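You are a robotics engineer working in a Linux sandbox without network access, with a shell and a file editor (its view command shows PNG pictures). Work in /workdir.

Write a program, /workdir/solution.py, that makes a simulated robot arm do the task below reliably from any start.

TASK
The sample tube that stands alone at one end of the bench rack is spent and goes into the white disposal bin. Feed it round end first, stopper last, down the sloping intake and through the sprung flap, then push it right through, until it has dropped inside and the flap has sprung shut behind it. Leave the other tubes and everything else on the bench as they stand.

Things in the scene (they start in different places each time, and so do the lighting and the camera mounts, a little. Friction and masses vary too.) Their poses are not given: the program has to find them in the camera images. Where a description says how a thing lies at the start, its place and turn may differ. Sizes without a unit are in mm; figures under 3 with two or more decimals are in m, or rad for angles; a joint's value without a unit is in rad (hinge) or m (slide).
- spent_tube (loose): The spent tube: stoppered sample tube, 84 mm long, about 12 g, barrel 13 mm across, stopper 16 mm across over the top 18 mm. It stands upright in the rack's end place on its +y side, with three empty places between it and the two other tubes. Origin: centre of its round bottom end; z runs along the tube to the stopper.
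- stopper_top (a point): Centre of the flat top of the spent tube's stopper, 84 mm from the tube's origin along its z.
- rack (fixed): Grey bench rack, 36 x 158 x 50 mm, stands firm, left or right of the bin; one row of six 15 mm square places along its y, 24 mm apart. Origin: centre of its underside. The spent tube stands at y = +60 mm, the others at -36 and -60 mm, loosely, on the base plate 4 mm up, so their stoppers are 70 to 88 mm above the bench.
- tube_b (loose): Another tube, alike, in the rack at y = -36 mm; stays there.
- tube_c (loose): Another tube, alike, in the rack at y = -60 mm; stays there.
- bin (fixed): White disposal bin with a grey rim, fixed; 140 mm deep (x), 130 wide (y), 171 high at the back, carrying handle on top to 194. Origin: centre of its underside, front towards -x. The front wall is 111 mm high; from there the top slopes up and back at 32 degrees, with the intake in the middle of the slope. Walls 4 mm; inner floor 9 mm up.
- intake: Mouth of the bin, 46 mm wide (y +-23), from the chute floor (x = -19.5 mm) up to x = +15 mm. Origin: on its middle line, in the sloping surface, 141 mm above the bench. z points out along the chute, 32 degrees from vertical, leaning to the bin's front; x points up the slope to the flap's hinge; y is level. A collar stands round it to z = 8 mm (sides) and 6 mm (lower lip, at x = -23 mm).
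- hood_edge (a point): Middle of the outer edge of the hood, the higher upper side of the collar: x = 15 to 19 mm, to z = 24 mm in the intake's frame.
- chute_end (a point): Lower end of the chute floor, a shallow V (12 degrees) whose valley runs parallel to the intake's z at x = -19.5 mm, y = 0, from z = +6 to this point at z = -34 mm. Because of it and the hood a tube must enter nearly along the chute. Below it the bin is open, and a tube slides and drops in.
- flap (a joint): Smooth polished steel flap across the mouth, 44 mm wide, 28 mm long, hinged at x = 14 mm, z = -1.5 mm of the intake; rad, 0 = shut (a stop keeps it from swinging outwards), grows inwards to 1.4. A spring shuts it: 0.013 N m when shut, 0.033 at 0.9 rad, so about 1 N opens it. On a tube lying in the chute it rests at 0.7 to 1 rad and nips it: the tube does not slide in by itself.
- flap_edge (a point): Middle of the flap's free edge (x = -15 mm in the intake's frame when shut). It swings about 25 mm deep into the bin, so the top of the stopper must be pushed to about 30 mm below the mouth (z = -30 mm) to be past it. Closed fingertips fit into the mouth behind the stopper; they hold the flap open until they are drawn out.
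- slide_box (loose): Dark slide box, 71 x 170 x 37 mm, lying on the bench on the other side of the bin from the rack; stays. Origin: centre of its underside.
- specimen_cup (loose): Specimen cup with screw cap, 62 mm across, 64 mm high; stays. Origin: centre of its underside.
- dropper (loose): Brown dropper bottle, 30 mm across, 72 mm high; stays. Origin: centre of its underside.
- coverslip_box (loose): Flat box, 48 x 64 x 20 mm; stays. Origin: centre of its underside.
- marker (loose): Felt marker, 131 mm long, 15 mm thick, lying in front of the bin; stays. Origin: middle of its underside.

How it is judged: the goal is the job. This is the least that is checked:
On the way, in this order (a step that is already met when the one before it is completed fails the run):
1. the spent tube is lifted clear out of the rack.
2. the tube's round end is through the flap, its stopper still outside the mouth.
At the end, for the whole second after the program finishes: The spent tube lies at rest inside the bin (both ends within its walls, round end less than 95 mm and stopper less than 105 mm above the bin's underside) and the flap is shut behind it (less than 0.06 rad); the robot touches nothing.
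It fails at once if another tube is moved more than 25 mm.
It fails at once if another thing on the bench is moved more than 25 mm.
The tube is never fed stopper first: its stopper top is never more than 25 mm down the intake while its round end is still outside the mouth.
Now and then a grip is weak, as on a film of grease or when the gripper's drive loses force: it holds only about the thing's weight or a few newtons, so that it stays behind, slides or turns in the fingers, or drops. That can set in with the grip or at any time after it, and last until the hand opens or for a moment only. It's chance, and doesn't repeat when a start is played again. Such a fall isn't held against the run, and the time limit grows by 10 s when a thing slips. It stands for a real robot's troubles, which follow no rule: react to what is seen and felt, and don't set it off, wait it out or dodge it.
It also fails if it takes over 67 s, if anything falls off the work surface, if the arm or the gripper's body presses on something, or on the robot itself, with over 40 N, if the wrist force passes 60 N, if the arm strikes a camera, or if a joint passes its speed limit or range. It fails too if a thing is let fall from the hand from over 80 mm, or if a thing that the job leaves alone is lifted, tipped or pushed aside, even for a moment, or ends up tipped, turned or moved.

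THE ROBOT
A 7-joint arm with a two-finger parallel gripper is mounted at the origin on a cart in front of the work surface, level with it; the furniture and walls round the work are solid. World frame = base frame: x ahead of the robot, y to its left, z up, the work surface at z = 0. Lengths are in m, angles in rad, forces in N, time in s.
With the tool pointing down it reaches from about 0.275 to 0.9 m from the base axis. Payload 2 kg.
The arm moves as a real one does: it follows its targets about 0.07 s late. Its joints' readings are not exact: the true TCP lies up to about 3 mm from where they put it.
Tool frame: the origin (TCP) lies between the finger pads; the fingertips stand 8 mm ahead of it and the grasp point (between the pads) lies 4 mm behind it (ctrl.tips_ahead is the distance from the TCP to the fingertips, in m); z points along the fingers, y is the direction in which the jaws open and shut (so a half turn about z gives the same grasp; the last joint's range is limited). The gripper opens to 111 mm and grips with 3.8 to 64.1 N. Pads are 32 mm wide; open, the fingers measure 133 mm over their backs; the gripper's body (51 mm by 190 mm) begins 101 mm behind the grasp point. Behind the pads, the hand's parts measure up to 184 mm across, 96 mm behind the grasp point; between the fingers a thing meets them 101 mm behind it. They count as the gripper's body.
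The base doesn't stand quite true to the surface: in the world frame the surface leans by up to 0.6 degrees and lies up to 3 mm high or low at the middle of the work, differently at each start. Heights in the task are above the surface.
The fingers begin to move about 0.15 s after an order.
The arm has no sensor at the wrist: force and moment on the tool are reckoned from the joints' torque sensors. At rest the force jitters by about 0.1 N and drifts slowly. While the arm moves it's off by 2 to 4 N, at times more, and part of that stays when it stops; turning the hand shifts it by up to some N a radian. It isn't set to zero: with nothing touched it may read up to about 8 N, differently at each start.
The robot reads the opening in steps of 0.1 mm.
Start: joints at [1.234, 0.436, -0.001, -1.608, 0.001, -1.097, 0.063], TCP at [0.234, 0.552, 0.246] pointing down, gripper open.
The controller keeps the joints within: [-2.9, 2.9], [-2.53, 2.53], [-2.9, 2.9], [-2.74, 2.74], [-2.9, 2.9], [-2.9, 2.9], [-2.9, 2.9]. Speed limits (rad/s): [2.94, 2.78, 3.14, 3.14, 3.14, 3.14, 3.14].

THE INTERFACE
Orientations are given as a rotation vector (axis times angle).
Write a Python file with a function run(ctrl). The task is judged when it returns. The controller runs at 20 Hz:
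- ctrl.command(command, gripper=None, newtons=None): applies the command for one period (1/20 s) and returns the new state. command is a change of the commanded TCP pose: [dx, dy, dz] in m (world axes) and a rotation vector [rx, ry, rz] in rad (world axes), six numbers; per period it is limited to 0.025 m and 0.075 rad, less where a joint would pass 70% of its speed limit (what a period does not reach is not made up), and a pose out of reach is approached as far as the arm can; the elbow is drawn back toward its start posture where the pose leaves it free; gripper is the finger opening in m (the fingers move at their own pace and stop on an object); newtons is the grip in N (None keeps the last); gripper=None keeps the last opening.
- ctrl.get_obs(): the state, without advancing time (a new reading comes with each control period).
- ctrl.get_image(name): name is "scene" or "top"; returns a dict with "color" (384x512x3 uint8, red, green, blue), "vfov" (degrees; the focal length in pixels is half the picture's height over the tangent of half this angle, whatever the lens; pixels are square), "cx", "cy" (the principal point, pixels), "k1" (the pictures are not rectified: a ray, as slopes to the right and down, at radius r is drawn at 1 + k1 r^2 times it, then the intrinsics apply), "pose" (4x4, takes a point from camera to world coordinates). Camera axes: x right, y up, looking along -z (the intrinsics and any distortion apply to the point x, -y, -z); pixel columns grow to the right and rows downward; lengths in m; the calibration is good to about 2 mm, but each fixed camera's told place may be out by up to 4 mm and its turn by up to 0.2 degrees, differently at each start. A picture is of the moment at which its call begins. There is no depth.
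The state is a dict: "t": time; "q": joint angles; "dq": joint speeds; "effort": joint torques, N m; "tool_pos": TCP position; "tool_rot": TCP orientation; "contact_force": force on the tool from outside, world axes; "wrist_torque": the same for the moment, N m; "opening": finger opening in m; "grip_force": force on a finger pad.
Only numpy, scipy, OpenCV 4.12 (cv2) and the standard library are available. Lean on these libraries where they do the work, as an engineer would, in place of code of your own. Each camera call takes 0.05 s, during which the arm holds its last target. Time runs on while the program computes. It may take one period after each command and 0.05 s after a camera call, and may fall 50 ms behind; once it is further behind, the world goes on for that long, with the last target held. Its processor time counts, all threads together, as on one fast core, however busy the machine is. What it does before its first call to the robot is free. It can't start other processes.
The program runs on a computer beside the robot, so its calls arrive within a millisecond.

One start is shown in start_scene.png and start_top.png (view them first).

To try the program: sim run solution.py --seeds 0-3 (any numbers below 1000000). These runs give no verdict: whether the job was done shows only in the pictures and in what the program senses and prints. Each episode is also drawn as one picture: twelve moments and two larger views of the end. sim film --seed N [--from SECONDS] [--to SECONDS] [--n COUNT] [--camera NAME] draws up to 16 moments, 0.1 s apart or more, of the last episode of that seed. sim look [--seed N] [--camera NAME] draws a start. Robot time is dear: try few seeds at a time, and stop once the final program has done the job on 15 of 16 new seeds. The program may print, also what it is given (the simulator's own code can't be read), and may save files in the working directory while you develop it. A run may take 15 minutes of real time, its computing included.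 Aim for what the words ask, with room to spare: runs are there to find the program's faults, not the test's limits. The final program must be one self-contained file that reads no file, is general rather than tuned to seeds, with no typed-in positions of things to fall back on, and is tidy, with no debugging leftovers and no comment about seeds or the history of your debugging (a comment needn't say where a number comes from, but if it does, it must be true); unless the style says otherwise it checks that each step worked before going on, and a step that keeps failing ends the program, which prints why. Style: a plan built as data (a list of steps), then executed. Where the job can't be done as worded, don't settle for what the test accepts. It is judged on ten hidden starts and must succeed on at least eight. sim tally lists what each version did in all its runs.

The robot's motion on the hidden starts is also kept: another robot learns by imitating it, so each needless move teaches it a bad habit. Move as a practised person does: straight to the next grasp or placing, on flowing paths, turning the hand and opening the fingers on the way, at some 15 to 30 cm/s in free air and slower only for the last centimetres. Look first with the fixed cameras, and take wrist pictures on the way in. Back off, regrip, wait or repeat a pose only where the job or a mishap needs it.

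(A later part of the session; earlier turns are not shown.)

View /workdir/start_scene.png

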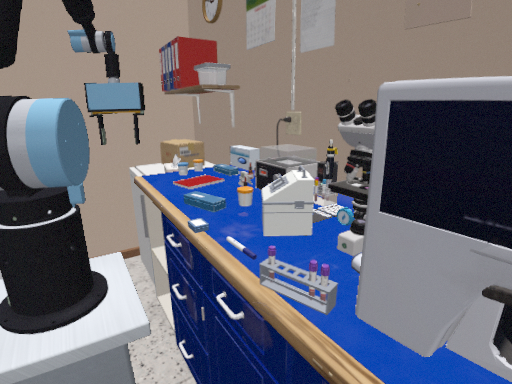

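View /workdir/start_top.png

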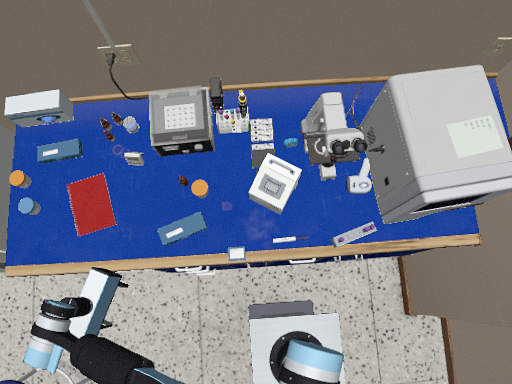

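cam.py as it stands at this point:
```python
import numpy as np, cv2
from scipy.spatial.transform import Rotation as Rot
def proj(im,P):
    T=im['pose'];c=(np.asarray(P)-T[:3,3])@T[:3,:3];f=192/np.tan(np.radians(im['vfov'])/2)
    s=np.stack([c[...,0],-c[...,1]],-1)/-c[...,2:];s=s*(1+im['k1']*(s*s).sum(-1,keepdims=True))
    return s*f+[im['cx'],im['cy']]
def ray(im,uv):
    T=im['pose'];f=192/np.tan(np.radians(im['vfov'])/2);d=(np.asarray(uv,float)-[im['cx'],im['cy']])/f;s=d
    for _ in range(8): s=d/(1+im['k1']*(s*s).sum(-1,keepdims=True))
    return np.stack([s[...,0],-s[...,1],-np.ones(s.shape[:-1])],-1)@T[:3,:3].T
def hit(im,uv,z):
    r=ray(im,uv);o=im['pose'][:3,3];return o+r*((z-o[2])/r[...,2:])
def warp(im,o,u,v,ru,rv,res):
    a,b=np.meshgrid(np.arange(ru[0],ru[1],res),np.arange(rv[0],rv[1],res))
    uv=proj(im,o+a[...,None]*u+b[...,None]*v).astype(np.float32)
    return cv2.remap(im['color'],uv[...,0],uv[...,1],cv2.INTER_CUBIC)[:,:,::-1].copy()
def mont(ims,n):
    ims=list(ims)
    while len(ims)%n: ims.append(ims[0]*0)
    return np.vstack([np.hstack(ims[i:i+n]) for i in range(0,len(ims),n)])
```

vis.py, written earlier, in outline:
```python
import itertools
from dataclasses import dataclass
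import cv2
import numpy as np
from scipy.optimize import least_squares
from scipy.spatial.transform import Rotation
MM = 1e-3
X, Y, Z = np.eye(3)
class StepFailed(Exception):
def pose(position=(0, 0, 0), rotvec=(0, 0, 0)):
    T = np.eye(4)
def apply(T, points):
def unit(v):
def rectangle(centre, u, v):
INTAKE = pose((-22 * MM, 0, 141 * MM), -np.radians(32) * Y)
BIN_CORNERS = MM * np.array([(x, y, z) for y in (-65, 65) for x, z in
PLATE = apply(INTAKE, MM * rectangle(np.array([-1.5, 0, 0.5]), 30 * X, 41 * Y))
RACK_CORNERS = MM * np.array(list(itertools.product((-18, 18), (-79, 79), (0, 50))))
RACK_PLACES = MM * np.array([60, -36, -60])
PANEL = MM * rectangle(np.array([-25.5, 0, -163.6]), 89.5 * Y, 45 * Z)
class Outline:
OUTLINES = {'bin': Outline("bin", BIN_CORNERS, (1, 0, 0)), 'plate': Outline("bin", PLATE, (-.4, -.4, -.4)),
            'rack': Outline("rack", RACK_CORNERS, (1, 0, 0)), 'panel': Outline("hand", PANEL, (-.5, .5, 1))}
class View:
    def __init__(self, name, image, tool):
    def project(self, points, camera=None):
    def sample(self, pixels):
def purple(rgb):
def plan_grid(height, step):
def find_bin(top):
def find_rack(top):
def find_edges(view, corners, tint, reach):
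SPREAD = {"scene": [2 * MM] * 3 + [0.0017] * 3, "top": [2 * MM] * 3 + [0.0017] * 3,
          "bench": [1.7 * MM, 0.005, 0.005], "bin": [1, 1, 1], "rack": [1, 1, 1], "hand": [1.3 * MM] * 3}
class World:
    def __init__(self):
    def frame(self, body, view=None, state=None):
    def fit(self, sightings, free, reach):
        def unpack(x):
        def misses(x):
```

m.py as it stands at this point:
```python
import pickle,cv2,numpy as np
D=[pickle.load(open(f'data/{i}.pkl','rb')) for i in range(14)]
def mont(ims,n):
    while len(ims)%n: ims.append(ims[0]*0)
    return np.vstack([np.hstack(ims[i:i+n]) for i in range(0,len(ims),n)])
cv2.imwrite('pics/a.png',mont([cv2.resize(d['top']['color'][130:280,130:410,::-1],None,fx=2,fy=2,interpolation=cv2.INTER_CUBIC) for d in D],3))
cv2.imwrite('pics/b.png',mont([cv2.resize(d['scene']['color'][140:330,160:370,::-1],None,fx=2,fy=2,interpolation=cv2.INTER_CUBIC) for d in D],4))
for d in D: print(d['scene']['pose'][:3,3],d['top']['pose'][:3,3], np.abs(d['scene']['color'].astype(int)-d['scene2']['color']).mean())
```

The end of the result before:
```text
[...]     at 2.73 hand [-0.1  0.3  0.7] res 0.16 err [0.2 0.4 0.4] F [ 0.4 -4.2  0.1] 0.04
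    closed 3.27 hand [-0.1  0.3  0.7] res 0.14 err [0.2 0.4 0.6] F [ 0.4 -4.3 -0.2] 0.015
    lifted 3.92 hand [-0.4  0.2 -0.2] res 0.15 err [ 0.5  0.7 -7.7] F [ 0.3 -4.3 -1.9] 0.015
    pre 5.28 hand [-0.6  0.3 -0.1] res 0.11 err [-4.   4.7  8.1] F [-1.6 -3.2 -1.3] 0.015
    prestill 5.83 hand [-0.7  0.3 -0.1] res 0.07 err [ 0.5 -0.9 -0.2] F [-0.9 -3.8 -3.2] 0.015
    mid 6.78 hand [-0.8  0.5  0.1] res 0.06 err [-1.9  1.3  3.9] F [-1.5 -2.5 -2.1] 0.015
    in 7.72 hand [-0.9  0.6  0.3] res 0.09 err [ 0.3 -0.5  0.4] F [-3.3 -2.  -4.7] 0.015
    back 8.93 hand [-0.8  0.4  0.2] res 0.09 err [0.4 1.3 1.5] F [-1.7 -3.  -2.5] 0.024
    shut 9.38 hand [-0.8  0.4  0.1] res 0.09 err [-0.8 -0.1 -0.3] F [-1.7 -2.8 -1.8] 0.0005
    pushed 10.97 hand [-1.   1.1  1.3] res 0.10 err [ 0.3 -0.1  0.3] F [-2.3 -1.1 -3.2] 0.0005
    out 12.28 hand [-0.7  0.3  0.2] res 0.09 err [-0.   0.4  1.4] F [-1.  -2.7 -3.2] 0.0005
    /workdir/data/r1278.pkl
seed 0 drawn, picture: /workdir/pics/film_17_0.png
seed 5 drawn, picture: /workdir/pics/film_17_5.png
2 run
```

```bash
cd /workdir; cat > show.py <<'E'
import sys,pickle,cv2,numpy as np
from cam import *
out=[]
for f in sys.argv[1:]:
    log,ims,st=pickle.load(open(f,'rb'))
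    for n,o,im in ims[2:]:
        R=Rot.from_rotvec(o['tool_rot']).as_matrix();c=proj(im,o['tool_pos']+0.025*R[:,2])
        a=cv2.getRectSubPix(im['color'][:,:,::-1].copy(),(56,56),(round(c[0])+.5,round(c[1])+.5))
        a=cv2.resize(a,None,fx=5,fy=5,interpolation=cv2.INTER_CUBIC);cv2.putText(a,'%.1f'%o['t'],(3,15),0,.5,(0,255,255),1);out.append(a)
cv2.imwrite('pics/a.png',mont(out,6))
E
python3 show.py data/r1277.pkl data/r1278.pkl
```

View /workdir/pics/a.png

View /workdir/pics/film_17_0.png

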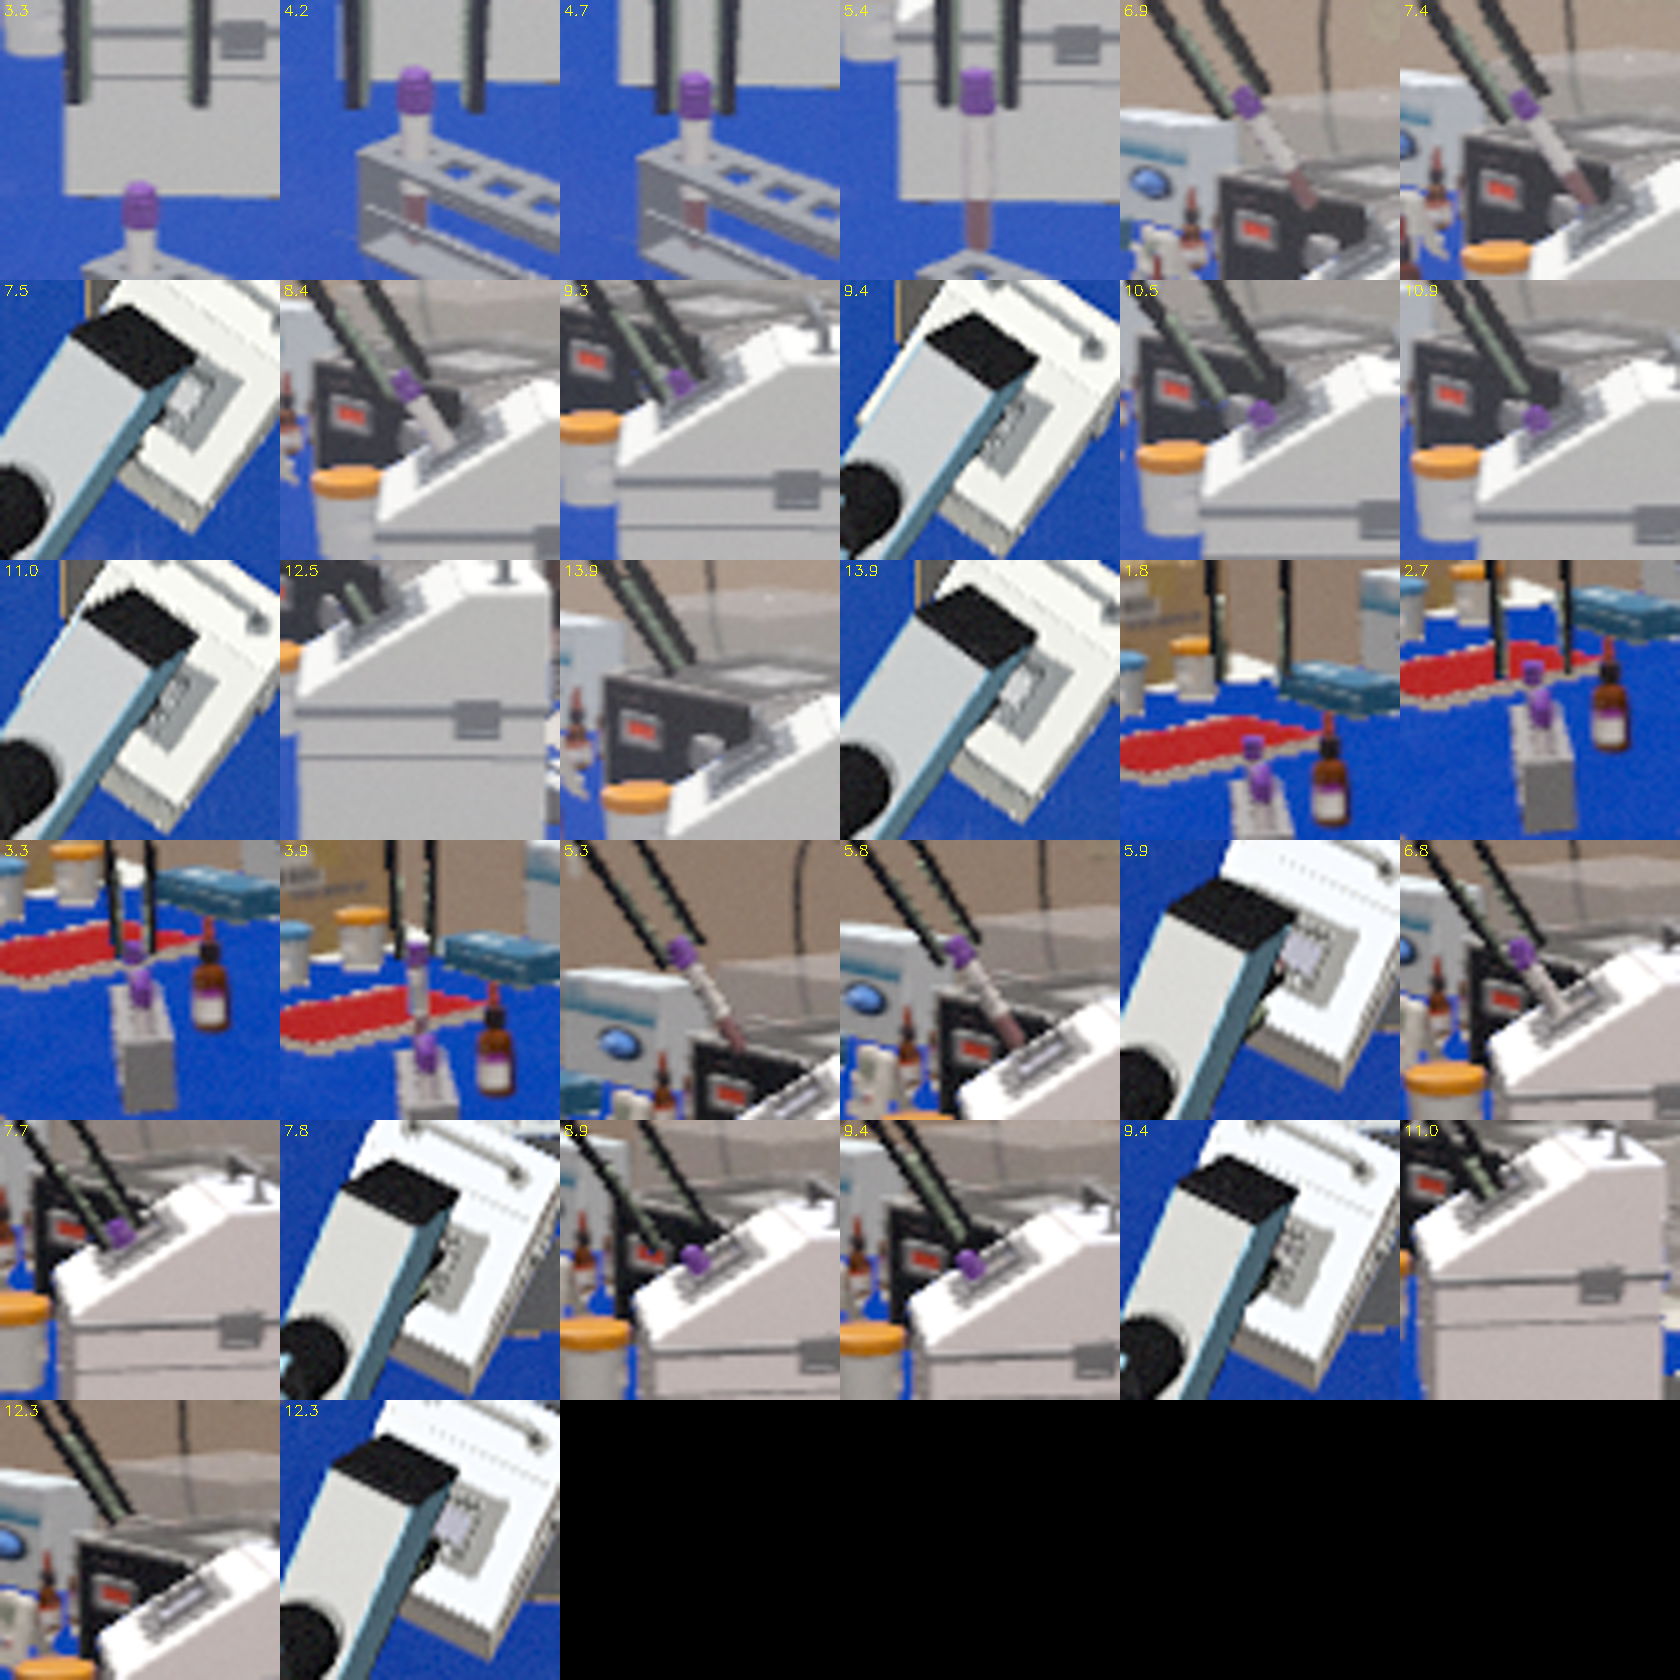

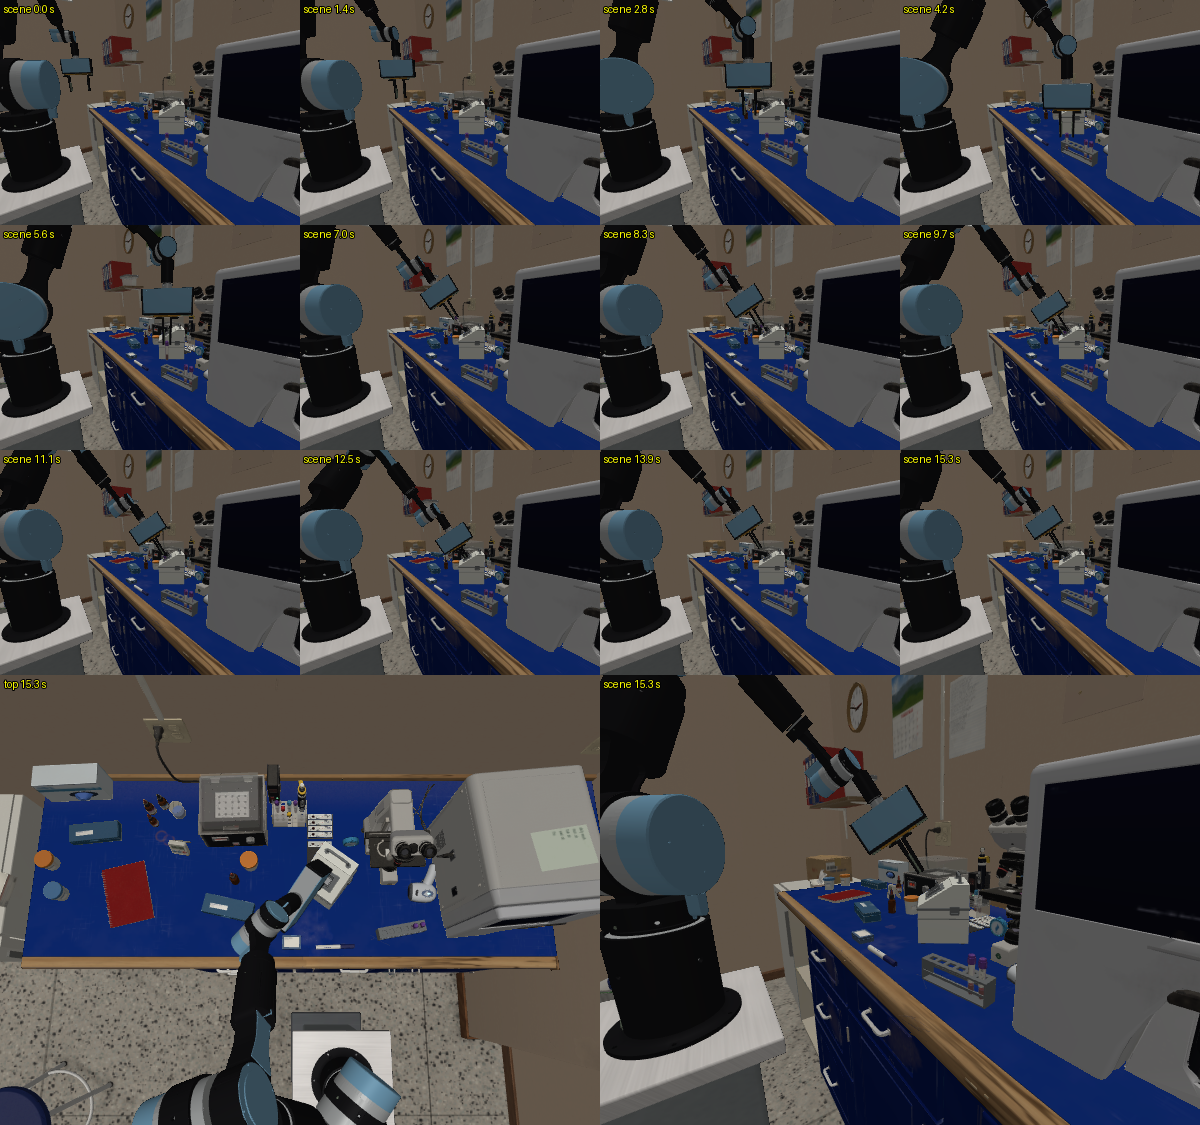

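```bash
cd /workdir; cat > t3.py <<'E'
from vis import *
import pickle,sys
np.set_printoptions(precision=2,suppress=True,linewidth=220)
for f in sys.argv[1:]:
    log,ims,st=pickle.load(open(f,'rb'));W=World();W.state=st
    p=ims[0][1]['tool_pos']+np.cumsum([l[0][:3] for l in log],0);t=np.array([l[2]['t'] for l in log]);P=np.array([l[2]['tool_pos'] for l in log])
    for lag in (0,.02,.04,.05,.06,.07):
        e=P-np.c_[[np.interp(t-lag,t,p[:,k]) for k in range(3)]].T;print(lag,np.linalg.norm(e,axis=1).max().round(4),np.linalg.norm(e,axis=1).mean().round(4))
    v=np.linalg.norm(np.diff(P,axis=0),axis=1)/np.diff(t)
    if f==sys.argv[1]:
      for i in range(0,len(v),2): print('%.2f v=%.3f'%(t[i],v[i]),log[i][2]['q'],log[i][2]['contact_force'].round(1),'%.1f %.1f'%(log[i][2]['opening']*1e3,log[i][2]['grip_force']),log[i][1])
    for n,o,im in ims:
        if n!='scene':continue
        v=View(n,im,pose(o['tool_pos'],o['tool_rot']));v.pose=W.frame('scene',v);out=[]
        for tint in ((-.5,.5,1),(-1,.5,.8)):
            m,r=W.fit([(v,Outline('hand',PANEL,tint))],['hand'],3);out+=[W.state['hand']*1e3,np.median(abs(r[0])).round(2),m[0][-1]]
        z=np.arange(-40,40.)*MM;pts=z[:,None,None]*Z+np.arange(-6,7,2)[:,None]*MM*Y
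        pr=purple(v.sample(v.project(apply(W.frame('hand',v),pts)))).mean(1);w=(pr-.5*pr.max()).clip(0)
        print(round(o['t'],1),*out,'purple %.0f  centre %.1f'%(pr.max(),(w@z/max(w.sum(),1e-9))*1e3))
E
python3 t3.py data/r1277.pkl data/r1278.pkl
```

```text
0 0.0184 0.0075
0.02 0.0132 0.0053
0.04 0.0085 0.0032
0.05 0.0067 0.0023
0.06 0.0066 0.0016
0.07 0.007 0.0018
0.27 v=0.001 [ 1.23  0.44 -0.   -1.61  0.   -1.1   0.06] [ 2.2  2.9 -4.9] 111.1 0.0 0.04
0.37 v=0.038 [ 1.23  0.44 -0.   -1.61  0.   -1.1   0.06] [ 1.8  3.6 -4.7] 111.1 0.0 0.04
0.47 v=0.153 [ 1.23  0.43 -0.   -1.62  0.   -1.09  0.05] [ 0.7  4.6 -5.6] 93.2 0.0 0.04
0.57 v=0.253 [ 1.22  0.41 -0.02 -1.66  0.01 -1.07  0.04] [ 1.4  4.6 -6. ] 65.6 0.0 0.04
0.67 v=0.289 [ 1.2   0.39 -0.03 -1.71  0.01 -1.05  0.01] [ 1.7  3.7 -5.1] 44.0 0.0 0.04
0.77 v=0.283 [ 1.18  0.36 -0.05 -1.76  0.02 -1.02 -0.02] [ 1.5  4.1 -5. ] 40.5 0.0 0.04
0.87 v=0.278 [ 1.16  0.33 -0.07 -1.81  0.03 -1.   -0.05] [ 2.3  3.1 -4.8] 40.0 0.0 0.04
0.97 v=0.279 [ 1.13  0.31 -0.08 -1.85  0.03 -0.98 -0.09] [ 2.3  3.5 -5.8] 40.0 0.0 0.04
1.07 v=0.279 [ 1.11  0.29 -0.1  -1.89  0.04 -0.96 -0.12] [ 2.4  3.6 -5.1] 40.0 0.0 0.04
1.17 v=0.278 [ 1.08  0.27 -0.12 -1.93  0.04 -0.94 -0.16] [ 2.1  3.6 -5.2] 40.0 0.0 0.04
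1.27 v=0.278 [ 1.05  0.26 -0.14 -1.96  0.05 -0.92 -0.21] [ 2.6  3.2 -4.5] 40.0 0.0 0.04
1.37 v=0.278 [ 1.01  0.24 -0.16 -1.99  0.05 -0.91 -0.25] [ 1.8  4.  -5.3] 40.0 0.0 0.04
1.47 v=0.278 [ 0.98  0.23 -0.17 -2.02  0.05 -0.89 -0.3 ] [ 2.8  3.7 -5.1] 40.0 0.0 0.04
1.57 v=0.278 [ 0.94  0.22 -0.19 -2.04  0.06 -0.88 -0.35] [ 1.6  3.7 -5.4] 40.0 0.0 0.04
1.67 v=0.278 [ 0.89  0.22 -0.21 -2.07  0.06 -0.87 -0.41] [ 3.   4.7 -6.1] 40.0 0.0 0.04
1.77 v=0.279 [ 0.85  0.21 -0.23 -2.08  0.07 -0.85 -0.47] [ 3.1  4.1 -6.7] 40.0 0.0 0.04
1.87 v=0.277 [ 0.8   0.21 -0.25 -2.09  0.07 -0.84 -0.53] [ 2.8  4.  -5.8] 40.0 0.0 0.04
1.97 v=0.278 [ 0.74  0.21 -0.26 -2.1   0.08 -0.83 -0.6 ] [ 3.4  4.3 -5.6] 40.0 0.0 0.04
2.07 v=0.279 [ 0.68  0.22 -0.28 -2.11  0.09 -0.82 -0.66] [ 2.5  3.2 -6.6] 40.0 0.0 0.04
2.17 v=0.280 [ 0.62  0.23 -0.29 -2.11  0.1  -0.81 -0.73] [ 3.3  4.2 -5.9] 40.0 0.0 0.04
2.27 v=0.279 [ 0.56  0.24 -0.3  -2.11  0.11 -0.81 -0.8 ] [ 1.4  3.5 -5.2] 40.0 0.0 0.04
2.37 v=0.279 [ 0.49  0.25 -0.31 -2.1   0.12 -0.8  -0.87] [ 2.6  2.7 -6.7] 40.0 0.0 0.04
2.47 v=0.279 [ 0.43  0.27 -0.31 -2.09  0.12 -0.8  -0.94] [ 3.1  3.6 -5.3] 40.0 0.0 0.04
2.57 v=0.282 [ 0.36  0.29 -0.31 -2.08  0.13 -0.79 -1.  ] [ 3.9  3.3 -5.1] 40.0 0.0 0.04
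2.67 v=0.286 [ 0.29  0.31 -0.31 -2.06  0.14 -0.79 -1.06] [ 3.3  3.5 -5.6] 40.0 0.0 0.04
2.77 v=0.281 [ 0.22  0.33 -0.31 -2.04  0.15 -0.79 -1.12] [ 3.3  3.5 -5.8] 40.0 0.0 0.04
2.87 v=0.278 [ 0.15  0.36 -0.3  -2.01  0.16 -0.79 -1.18] [ 2.9  2.5 -5.2] 40.0 0.0 0.04
2.97 v=0.267 [ 0.08  0.38 -0.29 -1.98  0.16 -0.8  -1.22] [ 4.1  3.5 -4.8] 40.0 0.0 0.04
3.07 v=0.201 [ 0.03  0.41 -0.28 -1.96  0.16 -0.8  -1.26] [ 5.9  2.3 -5.5] 40.0 0.0 0.04
3.17 v=0.122 [-0.02  0.43 -0.27 -1.95  0.17 -0.79 -1.29] [ 4.6  1.1 -5.6] 40.0 0.0 0.04
3.27 v=0.092 [-0.04  0.45 -0.26 -1.95  0.17 -0.77 -1.3 ] [ 4.1  1.5 -4. ] 40.0 0.0 0.04
3.42 v=0.086 [-0.04  0.46 -0.25 -1.96  0.17 -0.75 -1.3 ] [ 2.8  2.5 -4.3] 40.0 0.0 0.04
3.52 v=0.105 [-0.04  0.47 -0.24 -1.97  0.17 -0.72 -1.3 ] [ 2.7  3.5 -4.5] 40.0 0.0 0.04
3.62 v=0.087 [-0.05  0.49 -0.23 -1.98  0.18 -0.7  -1.3 ] [ 2.8  2.6 -6. ] 40.0 0.0 0.04
3.72 v=0.064 [-0.06  0.5  -0.22 -1.98  0.18 -0.68 -1.3 ] [ 3.2  2.8 -6. ] 40.0 0.0 0.04
3.82 v=0.054 [-0.07  0.51 -0.21 -1.98  0.18 -0.67 -1.3 ] [ 3.7  2.3 -5.3] 40.0 0.0 0.04
3.92 v=0.042 [-0.08  0.52 -0.2  -1.99  0.18 -0.66 -1.3 ] [ 3.3  2.6 -5.4] 40.0 0.0 0.04
4.02 v=0.018 [-0.08  0.52 -0.2  -1.99  0.17 -0.65 -1.3 ] [ 2.8  3.2 -5.2] 40.0 0.0 0.04
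4.12 v=0.005 [-0.08  0.52 -0.19 -1.99  0.17 -0.65 -1.3 ] [ 3.1  3.1 -4.8] 40.0 0.0 0.04
4.27 v=0.004 [-0.09  0.52 -0.19 -1.99  0.17 -0.65 -1.3 ] [ 3.2  3.4 -5. ] 40.0 0.0 0
4.37 v=0.003 [-0.09  0.52 -0.19 -1.99  0.16 -0.65 -1.29] [ 3.   3.3 -5.4] 40.0 0.0 0
4.47 v=0.001 [-0.09  0.52 -0.18 -1.99  0.16 -0.65 -1.29] [ 3.1  3.3 -5.5] 22.1 0.0 0
4.57 v=0.001 [-0.1   0.52 -0.18 -2.    0.16 -0.64 -1.29] [ 3.1  3.2 -5.4] 15.1 20.0 0
4.67 v=0.000 [-0.1   0.52 -0.17 -2.    0.16 -0.64 -1.28] [ 3.   3.1 -5.6] 15.1 20.0 0
4.82 v=0.002 [-0.1   0.52 -0.17 -2.    0.15 -0.64 -1.28] [ 3.   3.3 -5.5] 15.1 20.0 0
4.92 v=0.018 [-0.1   0.52 -0.17 -2.    0.15 -0.64 -1.28] [ 3.2  3.3 -5.8] 15.1 20.0 0
5.02 v=0.069 [-0.1   0.51 -0.17 -2.    0.14 -0.65 -1.27] [ 3.   3.2 -7.3] 15.1 20.0 0
5.12 v=0.128 [-0.1   0.5  -0.17 -1.99  0.14 -0.67 -1.27] [ 3.1  2.7 -6.8] 15.1 20.0 0
5.22 v=0.153 [-0.1   0.47 -0.17 -1.98  0.13 -0.7  -1.26] [ 3.   2.1 -5.1] 15.1 20.0 0
5.32 v=0.147 [-0.1   0.45 -0.17 -1.97  0.12 -0.73 -1.26] [ 4.   2.7 -6.8] 15.1 20.0 0
5.42 v=0.118 [-0.1   0.43 -0.17 -1.96  0.11 -0.77 -1.25] [ 3.3  2.6 -6. ] 15.1 20.0 0
5.57 v=0.108 [-0.1   0.4  -0.17 -1.95  0.1  -0.8  -1.24] [ 3.8  2.  -6.9] 15.1 20.0 0
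5.67 v=0.150 [-0.09  0.38 -0.18 -1.94  0.09 -0.83 -1.22] [ 3.8  1.2 -5.9] 15.1 20.0 0
5.77 v=0.201 [-0.06  0.36 -0.18 -1.94  0.08 -0.83 -1.18] [ 3.1  1.1 -5.3] 15.1 20.0 0
5.87 v=0.257 [ 0.    0.33 -0.19 -1.96  0.05 -0.8  -1.11] [ 4.3  1.7 -5. ] 15.1 20.0 0
5.97 v=0.271 [ 0.09  0.31 -0.2  -1.98  0.   -0.76 -1.01] [ 3.7  1.6 -5.2] 15.1 20.0 0
6.07 v=0.260 [ 0.18  0.29 -0.21 -2.   -0.05 -0.72 -0.9 ] [ 3.8  3.2 -6. ] 15.1 20.0 0
6.17 v=0.254 [ 0.27  0.28 -0.23 -2.01 -0.11 -0.69 -0.78] [ 4.1  2.6 -5.7] 15.1 20.0 0
6.27 v=0.255 [ 0.36  0.28 -0.26 -2.02 -0.18 -0.66 -0.66] [ 3.4  1.9 -6.8] 15.1 20.0 0
6.37 v=0.257 [ 0.46  0.28 -0.28 -2.03 -0.26 -0.64 -0.53] [ 4.2  2.3 -5.8] 15.1 20.0 0
6.47 v=0.245 [ 0.56  0.29 -0.31 -2.03 -0.34 -0.63 -0.4 ] [ 3.1  2.3 -5.6] 15.1 20.0 0
6.57 v=0.254 [ 0.65  0.31 -0.35 -2.03 -0.41 -0.62 -0.28] [ 3.   2.  -6.5] 15.1 20.0 0
6.67 v=0.248 [ 0.74  0.33 -0.38 -2.02 -0.49 -0.62 -0.16] [ 4.   3.3 -5.9] 15.1 20.0 0
6.77 v=0.173 [ 0.81  0.36 -0.41 -2.   -0.54 -0.62 -0.07] [ 3.2  3.3 -6.3] 15.1 20.0 0
6.87 v=0.071 [ 0.85  0.38 -0.43 -1.99 -0.58 -0.62 -0.02] [ 2.7  4.8 -5.9] 15.1 20.0 0
7.02 v=0.097 [ 0.86  0.41 -0.43 -1.99 -0.59 -0.6   0.01] [ 2.7  3.3 -5.8] 15.1 20.0 0
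7.12 v=0.108 [ 0.84  0.43 -0.44 -1.99 -0.6  -0.57  0.01] [ 3.5  3.4 -5.5] 15.1 20.0 0
7.22 v=0.047 [ 0.83  0.44 -0.44 -2.   -0.6  -0.55  0.01] [ 4.2  3.2 -6.4] 15.1 20.0 0
7.32 v=0.007 [ 0.83  0.45 -0.44 -2.   -0.6  -0.55  0.01] [ 4.7  2.8 -6.5] 15.1 20.0 0
7.42 v=0.011 [ 0.83  0.45 -0.45 -2.   -0.6  -0.55  0.01] [ 4.4  2.4 -6.3] 15.1 20.0 0
7.62 v=0.003 [ 0.83  0.45 -0.45 -2.   -0.59 -0.55  0.01] [ 5.   2.7 -6.6] 15.1 20.0 0
7.72 v=0.016 [ 0.84  0.45 -0.45 -2.   -0.59 -0.54  0.01] [ 5.1  2.8 -6.5] 15.1 20.0 0
7.82 v=0.048 [ 0.83  0.45 -0.45 -2.   -0.59 -0.53  0.01] [ 4.8  2.8 -6. ] 15.1 20.0 0
7.92 v=0.075 [ 0.83  0.46 -0.45 -2.   -0.59 -0.52  0.01] [ 5.1  3.6 -5.7] 15.1 20.0 0
8.02 v=0.079 [ 0.82  0.48 -0.46 -2.   -0.59 -0.5   0.01] [ 4.   3.2 -4.2] 15.1 20.0 0
8.12 v=0.071 [ 0.82  0.5  -0.46 -2.   -0.6  -0.49  0.01] [ 3.7  3.9 -4.6] 15.1 20.0 0
8.22 v=0.066 [ 0.81  0.51 -0.46 -2.   -0.6  -0.47  0.01] [ 2.8  3.6 -4.7] 15.1 20.0 0
8.32 v=0.066 [ 0.81  0.52 -0.47 -2.   -0.6  -0.45  0.01] [ 2.4  3.3 -4.4] 15.1 20.0 0
8.47 v=0.036 [ 0.8   0.54 -0.47 -2.   -0.6  -0.43  0.01] [ 2.5  2.8 -5.7] 15.1 20.0 0
8.57 v=0.059 [ 0.8   0.55 -0.48 -2.   -0.6  -0.42  0.01] [ 2.7  3.6 -5.3] 15.1 20.0 0
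8.67 v=0.066 [ 0.8   0.56 -0.48 -2.   -0.59 -0.4   0.01] [ 2.4  3.1 -6.1] 15.1 20.0 0
8.77 v=0.052 [ 0.79  0.58 -0.49 -2.   -0.59 -0.39  0.01] [ 3.1  3.1 -6.5] 15.1 20.0 0
8.87 v=0.044 [ 0.79  0.59 -0.49 -2.   -0.59 -0.38  0.01] [ 2.7  3.5 -6.2] 15.1 20.0 0
8.97 v=0.042 [ 0.79  0.6  -0.5  -2.   -0.58 -0.37  0.  ] [ 2.3  2.8 -5.9] 15.1 20.0 0
9.07 v=0.033 [ 0.79  0.61 -0.5  -2.   -0.58 -0.36 -0.  ] [ 1.9  2.3 -6.2] 15.1 20.0 0
9.17 v=0.016 [ 0.79  0.62 -0.5  -2.   -0.57 -0.35 -0.01] [ 2.2  3.  -6.3] 15.1 20.0 0
9.27 v=0.002 [ 0.79  0.62 -0.51 -2.   -0.56 -0.35 -0.01] [ 2.4  3.  -6.5] 15.1 20.0 0
9.47 v=0.004 [ 0.79  0.62 -0.51 -1.99 -0.56 -0.35 -0.02] [ 2.2  2.4 -6.3] 15.1 20.0 0.024
9.57 v=0.007 [ 0.79  0.62 -0.51 -1.99 -0.55 -0.35 -0.02] [ 2.1  2.4 -6.9] 15.1 20.0 0.024
9.67 v=0.002 [ 0.79  0.62 -0.52 -1.99 -0.55 -0.35 -0.03] [ 3.3  1.4 -5.5] 22.6 0.0 0.024
9.77 v=0.011 [ 0.8   0.62 -0.52 -1.99 -0.54 -0.34 -0.03] [ 3.1  1.3 -5.5] 23.8 0.0 0.024
9.87 v=0.013 [ 0.8   0.63 -0.53 -1.99 -0.53 -0.34 -0.03] [ 3.6  1.3 -5.5] 24.0 0.0 0.024
9.97 v=0.011 [ 0.81  0.63 -0.53 -1.99 -0.53 -0.34 -0.04] [ 3.5  0.8 -5.2] 24.0 0.0 0.024
10.07 v=0.021 [ 0.81  0.63 -0.53 -1.99 -0.52 -0.34 -0.04] [ 3.9  1.1 -5.3] 24.0 0.0 0.024
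10.17 v=0.055 [ 0.82  0.63 -0.54 -1.99 -0.52 -0.35 -0.05] [ 4.4  1.6 -6. ] 24.0 0.0 0.024
10.27 v=0.076 [ 0.83  0.61 -0.54 -1.99 -0.51 -0.36 -0.05] [ 4.3  1.  -6.4] 24.0 0.0 0.024
10.37 v=0.051 [ 0.84  0.6  -0.54 -1.99 -0.5  -0.38 -0.06] [ 3.8  1.5 -5.2] 24.0 0.0 0.024
10.47 v=0.004 [ 0.84  0.59 -0.54 -1.99 -0.5  -0.38 -0.06] [ 4.3  2.5 -5.7] 24.0 0.0 0.024
10.62 v=0.008 [ 0.84  0.59 -0.54 -1.99 -0.5  -0.38 -0.07] [ 4.1  2.4 -6. ] 24.0 0.0 0
10.72 v=0.012 [ 0.84  0.6  -0.55 -1.99 -0.49 -0.38 -0.07] [ 4.   2.4 -5.7] 17.7 0.0 0
10.82 v=0.033 [ 0.84  0.6  -0.55 -1.99 -0.49 -0.39 -0.08] [ 3.8  2.7 -5.6] 2.6 0.0 0
10.92 v=0.014 [ 0.84  0.6  -0.55 -1.98 -0.48 -0.39 -0.08] [ 3.9  3.  -5.8] 0.5 0.0 0
11.12 v=0.005 [ 0.83  0.6  -0.54 -1.98 -0.48 -0.39 -0.09] [ 3.6  2.7 -6.5] 0.5 0.0 0
11.22 v=0.017 [ 0.83  0.6  -0.54 -1.98 -0.48 -0.39 -0.09] [ 3.3  2.6 -6.6] 0.5 0.0 0
11.32 v=0.042 [ 0.83  0.6  -0.55 -1.98 -0.48 -0.38 -0.1 ] [ 3.1  2.5 -6.2] 0.5 0.0 0
11.42 v=0.066 [ 0.83  0.61 -0.55 -1.98 -0.47 -0.37 -0.1 ] [ 3.2  2.6 -6.1] 0.5 0.0 0
11.52 v=0.067 [ 0.82  0.62 -0.55 -1.98 -0.47 -0.36 -0.1 ] [ 3.3  2.8 -5.8] 0.5 0.3 0
11.62 v=0.059 [ 0.81  0.64 -0.55 -1.97 -0.47 -0.35 -0.1 ] [ 3.2  3.  -5.2] 0.5 0.3 0
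11.72 v=0.056 [ 0.81  0.65 -0.55 -1.97 -0.46 -0.33 -0.11] [ 4.1  2.7 -5. ] 0.5 0.3 0
11.82 v=0.056 [ 0.8   0.66 -0.55 -1.97 -0.46 -0.32 -0.11] [ 4.1  2.6 -5.2] 0.5 0.4 0
11.92 v=0.057 [ 0.8   0.67 -0.55 -1.97 -0.45 -0.31 -0.12] [ 4.8  2.8 -5.3] 0.5 0.3 0
12.02 v=0.058 [ 0.79  0.68 -0.56 -1.97 -0.45 -0.3  -0.12] [ 2.3  3.5 -5.2] 0.5 1.4 0
12.12 v=0.058 [ 0.79  0.7  -0.56 -1.97 -0.44 -0.28 -0.13] [ 2.7  3.9 -5.2] 0.5 1.1 0
12.22 v=0.050 [ 0.78  0.71 -0.56 -1.96 -0.43 -0.27 -0.13] [ 2.6  3.8 -6. ] 0.5 0.9 0
12.32 v=0.029 [ 0.78  0.72 -0.56 -1.96 -0.43 -0.26 -0.14] [ 2.5  4.3 -6. ] 0.5 0.8 0
12.42 v=0.008 [ 0.78  0.72 -0.56 -1.96 -0.42 -0.26 -0.14] [ 1.9  4.1 -6.1] 0.5 0.7 0
12.52 v=0.004 [ 0.78  0.73 -0.56 -1.96 -0.41 -0.26 -0.15] [ 3.1  4.1 -7.5] 0.5 0.9 0
12.67 v=0.007 [ 0.78  0.73 -0.57 -1.96 -0.41 -0.26 -0.16] [ 2.5  3.4 -7.4] 0.5 0.9 0
12.77 v=0.022 [ 0.78  0.73 -0.57 -1.96 -0.4  -0.26 -0.16] [ 3.4  4.  -7.6] 0.5 0.9 0
12.87 v=0.065 [ 0.79  0.72 -0.57 -1.96 -0.39 -0.27 -0.17] [ 3.5  3.2 -7.8] 0.5 0.8 0
12.97 v=0.101 [ 0.8   0.71 -0.58 -1.96 -0.39 -0.28 -0.17] [ 3.1  2.6 -7.5] 0.5 1.0 0
13.07 v=0.104 [ 0.81  0.69 -0.58 -1.96 -0.38 -0.3  -0.18] [ 3.4  3.6 -6.6] 0.5 1.1 0
13.17 v=0.104 [ 0.83  0.67 -0.59 -1.96 -0.38 -0.32 -0.18] [ 4.2  2.5 -6. ] 0.5 0.0 0
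13.27 v=0.127 [ 0.84  0.65 -0.59 -1.96 -0.37 -0.34 -0.18] [ 4.   1.2 -7.2] 0.5 0.0 0
13.37 v=0.160 [ 0.86  0.63 -0.6  -1.96 -0.37 -0.37 -0.18] [ 3.6  1.7 -6.4] 0.5 0.0 0
13.47 v=0.166 [ 0.89  0.6  -0.61 -1.96 -0.37 -0.41 -0.18] [ 2.5  2.6 -6.5] 0.5 0.0 0
13.57 v=0.126 [ 0.91  0.58 -0.61 -1.96 -0.37 -0.44 -0.18] [ 3.1  2.4 -5.8] 0.5 0.0 0
13.67 v=0.047 [ 0.93  0.56 -0.62 -1.95 -0.37 -0.46 -0.18] [ 3.9  2.  -5.8] 0.5 0.0 0
13.77 v=0.012 [ 0.93  0.55 -0.62 -1.95 -0.38 -0.47 -0.18] [ 4.6  2.  -6.5] 0.5 0.0 0
0.1 [ 1.32 -0.18  0.57] 0.17 1.0 [ 1.   -0.17  0.58] 0.09 0.96875 purple -12  centre 0.0
3.3 [-1.35  0.46 -0.58] 0.13 1.0 [-1.35  0.54 -0.59] 0.14 1.0 purple 1  centre -9.3
4.2 [-0.79  1.52  0.5 ] 0.35 1.0 [-1.22  1.04 -0.17] 0.13 0.875 purple 37  centre 6.4
4.7 [-0.77  1.55  0.62] 0.34 1.0 [-1.13  1.16  0.05] 0.2 0.90625 purple 38  centre 7.0
5.4 [-1.3   0.44 -0.57] 0.12 1.0 [-1.29  0.51 -0.55] 0.1 1.0 purple 35  centre 6.8
6.9 [-0.   -0.02 -0.3 ] 0.05 0.96875 [-0.06 -0.04 -0.19] 0.07 1.0 purple 31  centre 7.3
7.4 [-0.1  -0.02 -0.51] 0.07 0.96875 [-0.22  0.03 -0.43] 0.08 1.0 purple 30  centre 8.0
8.4 [-0.35  0.05 -0.56] 0.07 0.96875 [-0.47  0.05 -0.57] 0.11 1.0 purple 28  centre 7.7
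9.3 [-0.33  0.04 -0.58] 0.06 0.96875 [-0.42  0.07 -0.62] 0.12 1.0 purple 28  centre 5.7
10.5 [-0.16  0.02 -0.46] 0.1 0.96875 [-0.25  0.02 -0.57] 0.09 1.0 purple 31  centre 27.3
10.9 [-0.29  0.03 -0.5 ] 0.07 0.96875 [-0.41  0.01 -0.56] 0.12 1.0 purple 25  centre 25.9
12.5 [-0.28  0.09 -0.42] 0.08 0.96875 [-0.32  0.05 -0.43] 0.05 1.0 purple 1  centre 16.6
13.9 [-0.02 -0.09 -0.44] 0.07 0.96875 [-0.15 -0.07 -0.4 ] 0.06 1.0 purple 2  centre 25.3
0 0.0193 0.006
0.02 0.014 0.0042
0.04 0.0088 0.0026
0.05 0.0063 0.0019
0.06 0.0048 0.0015
0.07 0.0053 0.0018
0.1 [ 0.2   0.05 -0.01] 0.13 1.0 [-0.09  0.05 -0.08] 0.11 0.96875 purple -15  centre 0.0
1.8 [-0.44  0.22 -0.41] 0.11 1.0 [-0.23  0.15 -1.02] 0.2 0.96875 purple 24  centre 38.6
2.7 [-0.1   0.28  0.74] 0.16 1.0 [-0.02  0.13  0.38] 0.16 0.90625 purple 65  centre 6.4
3.3 [-0.12  0.29  0.75] 0.14 1.0 [-0.04  0.11  0.59] 0.15 0.84375 purple 57  centre 14.5
3.9 [-0.39  0.25 -0.18] 0.15 1.0 [-0.33  0.18 -0.42] 0.11 0.9375 purple 36  centre 6.5
5.3 [-0.56  0.31 -0.1 ] 0.11 0.96875 [-0.53  0.26 -0.02] 0.05 1.0 purple 41  centre 8.0
5.8 [-0.65  0.33 -0.09] 0.07 0.96875 [-0.61  0.27 -0.24] 0.12 0.90625 purple 37  centre 7.0
6.8 [-0.84  0.47  0.12] 0.06 0.96875 [-0.75  0.31 -0.12] 0.17 0.9375 purple 39  centre 7.2
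7.7 [-0.92  0.56  0.33] 0.07 0.96875 [-0.84  0.39  0.12] 0.16 0.9375 purple 38  centre 6.1
8.9 [-0.82  0.43  0.2 ] 0.09 0.96875 [-0.77  0.27 -0.01] 0.13 0.9375 purple 38  centre 28.0
9.4 [-0.79  0.4   0.12] 0.09 0.96875 [-0.62  0.24 -0.17] 0.18 0.8125 purple 30  centre 26.4
11.0 [-1.04  1.1   1.27] 0.1 0.96875 [-0.93  0.84  1.  ] 0.23 0.9375 purple 0  centre -17.0
12.3 [-0.67  0.33  0.18] 0.1 0.96875 [-0.57  0.24 -0.08] 0.14 0.84375 purple 0  centre 38.1
```

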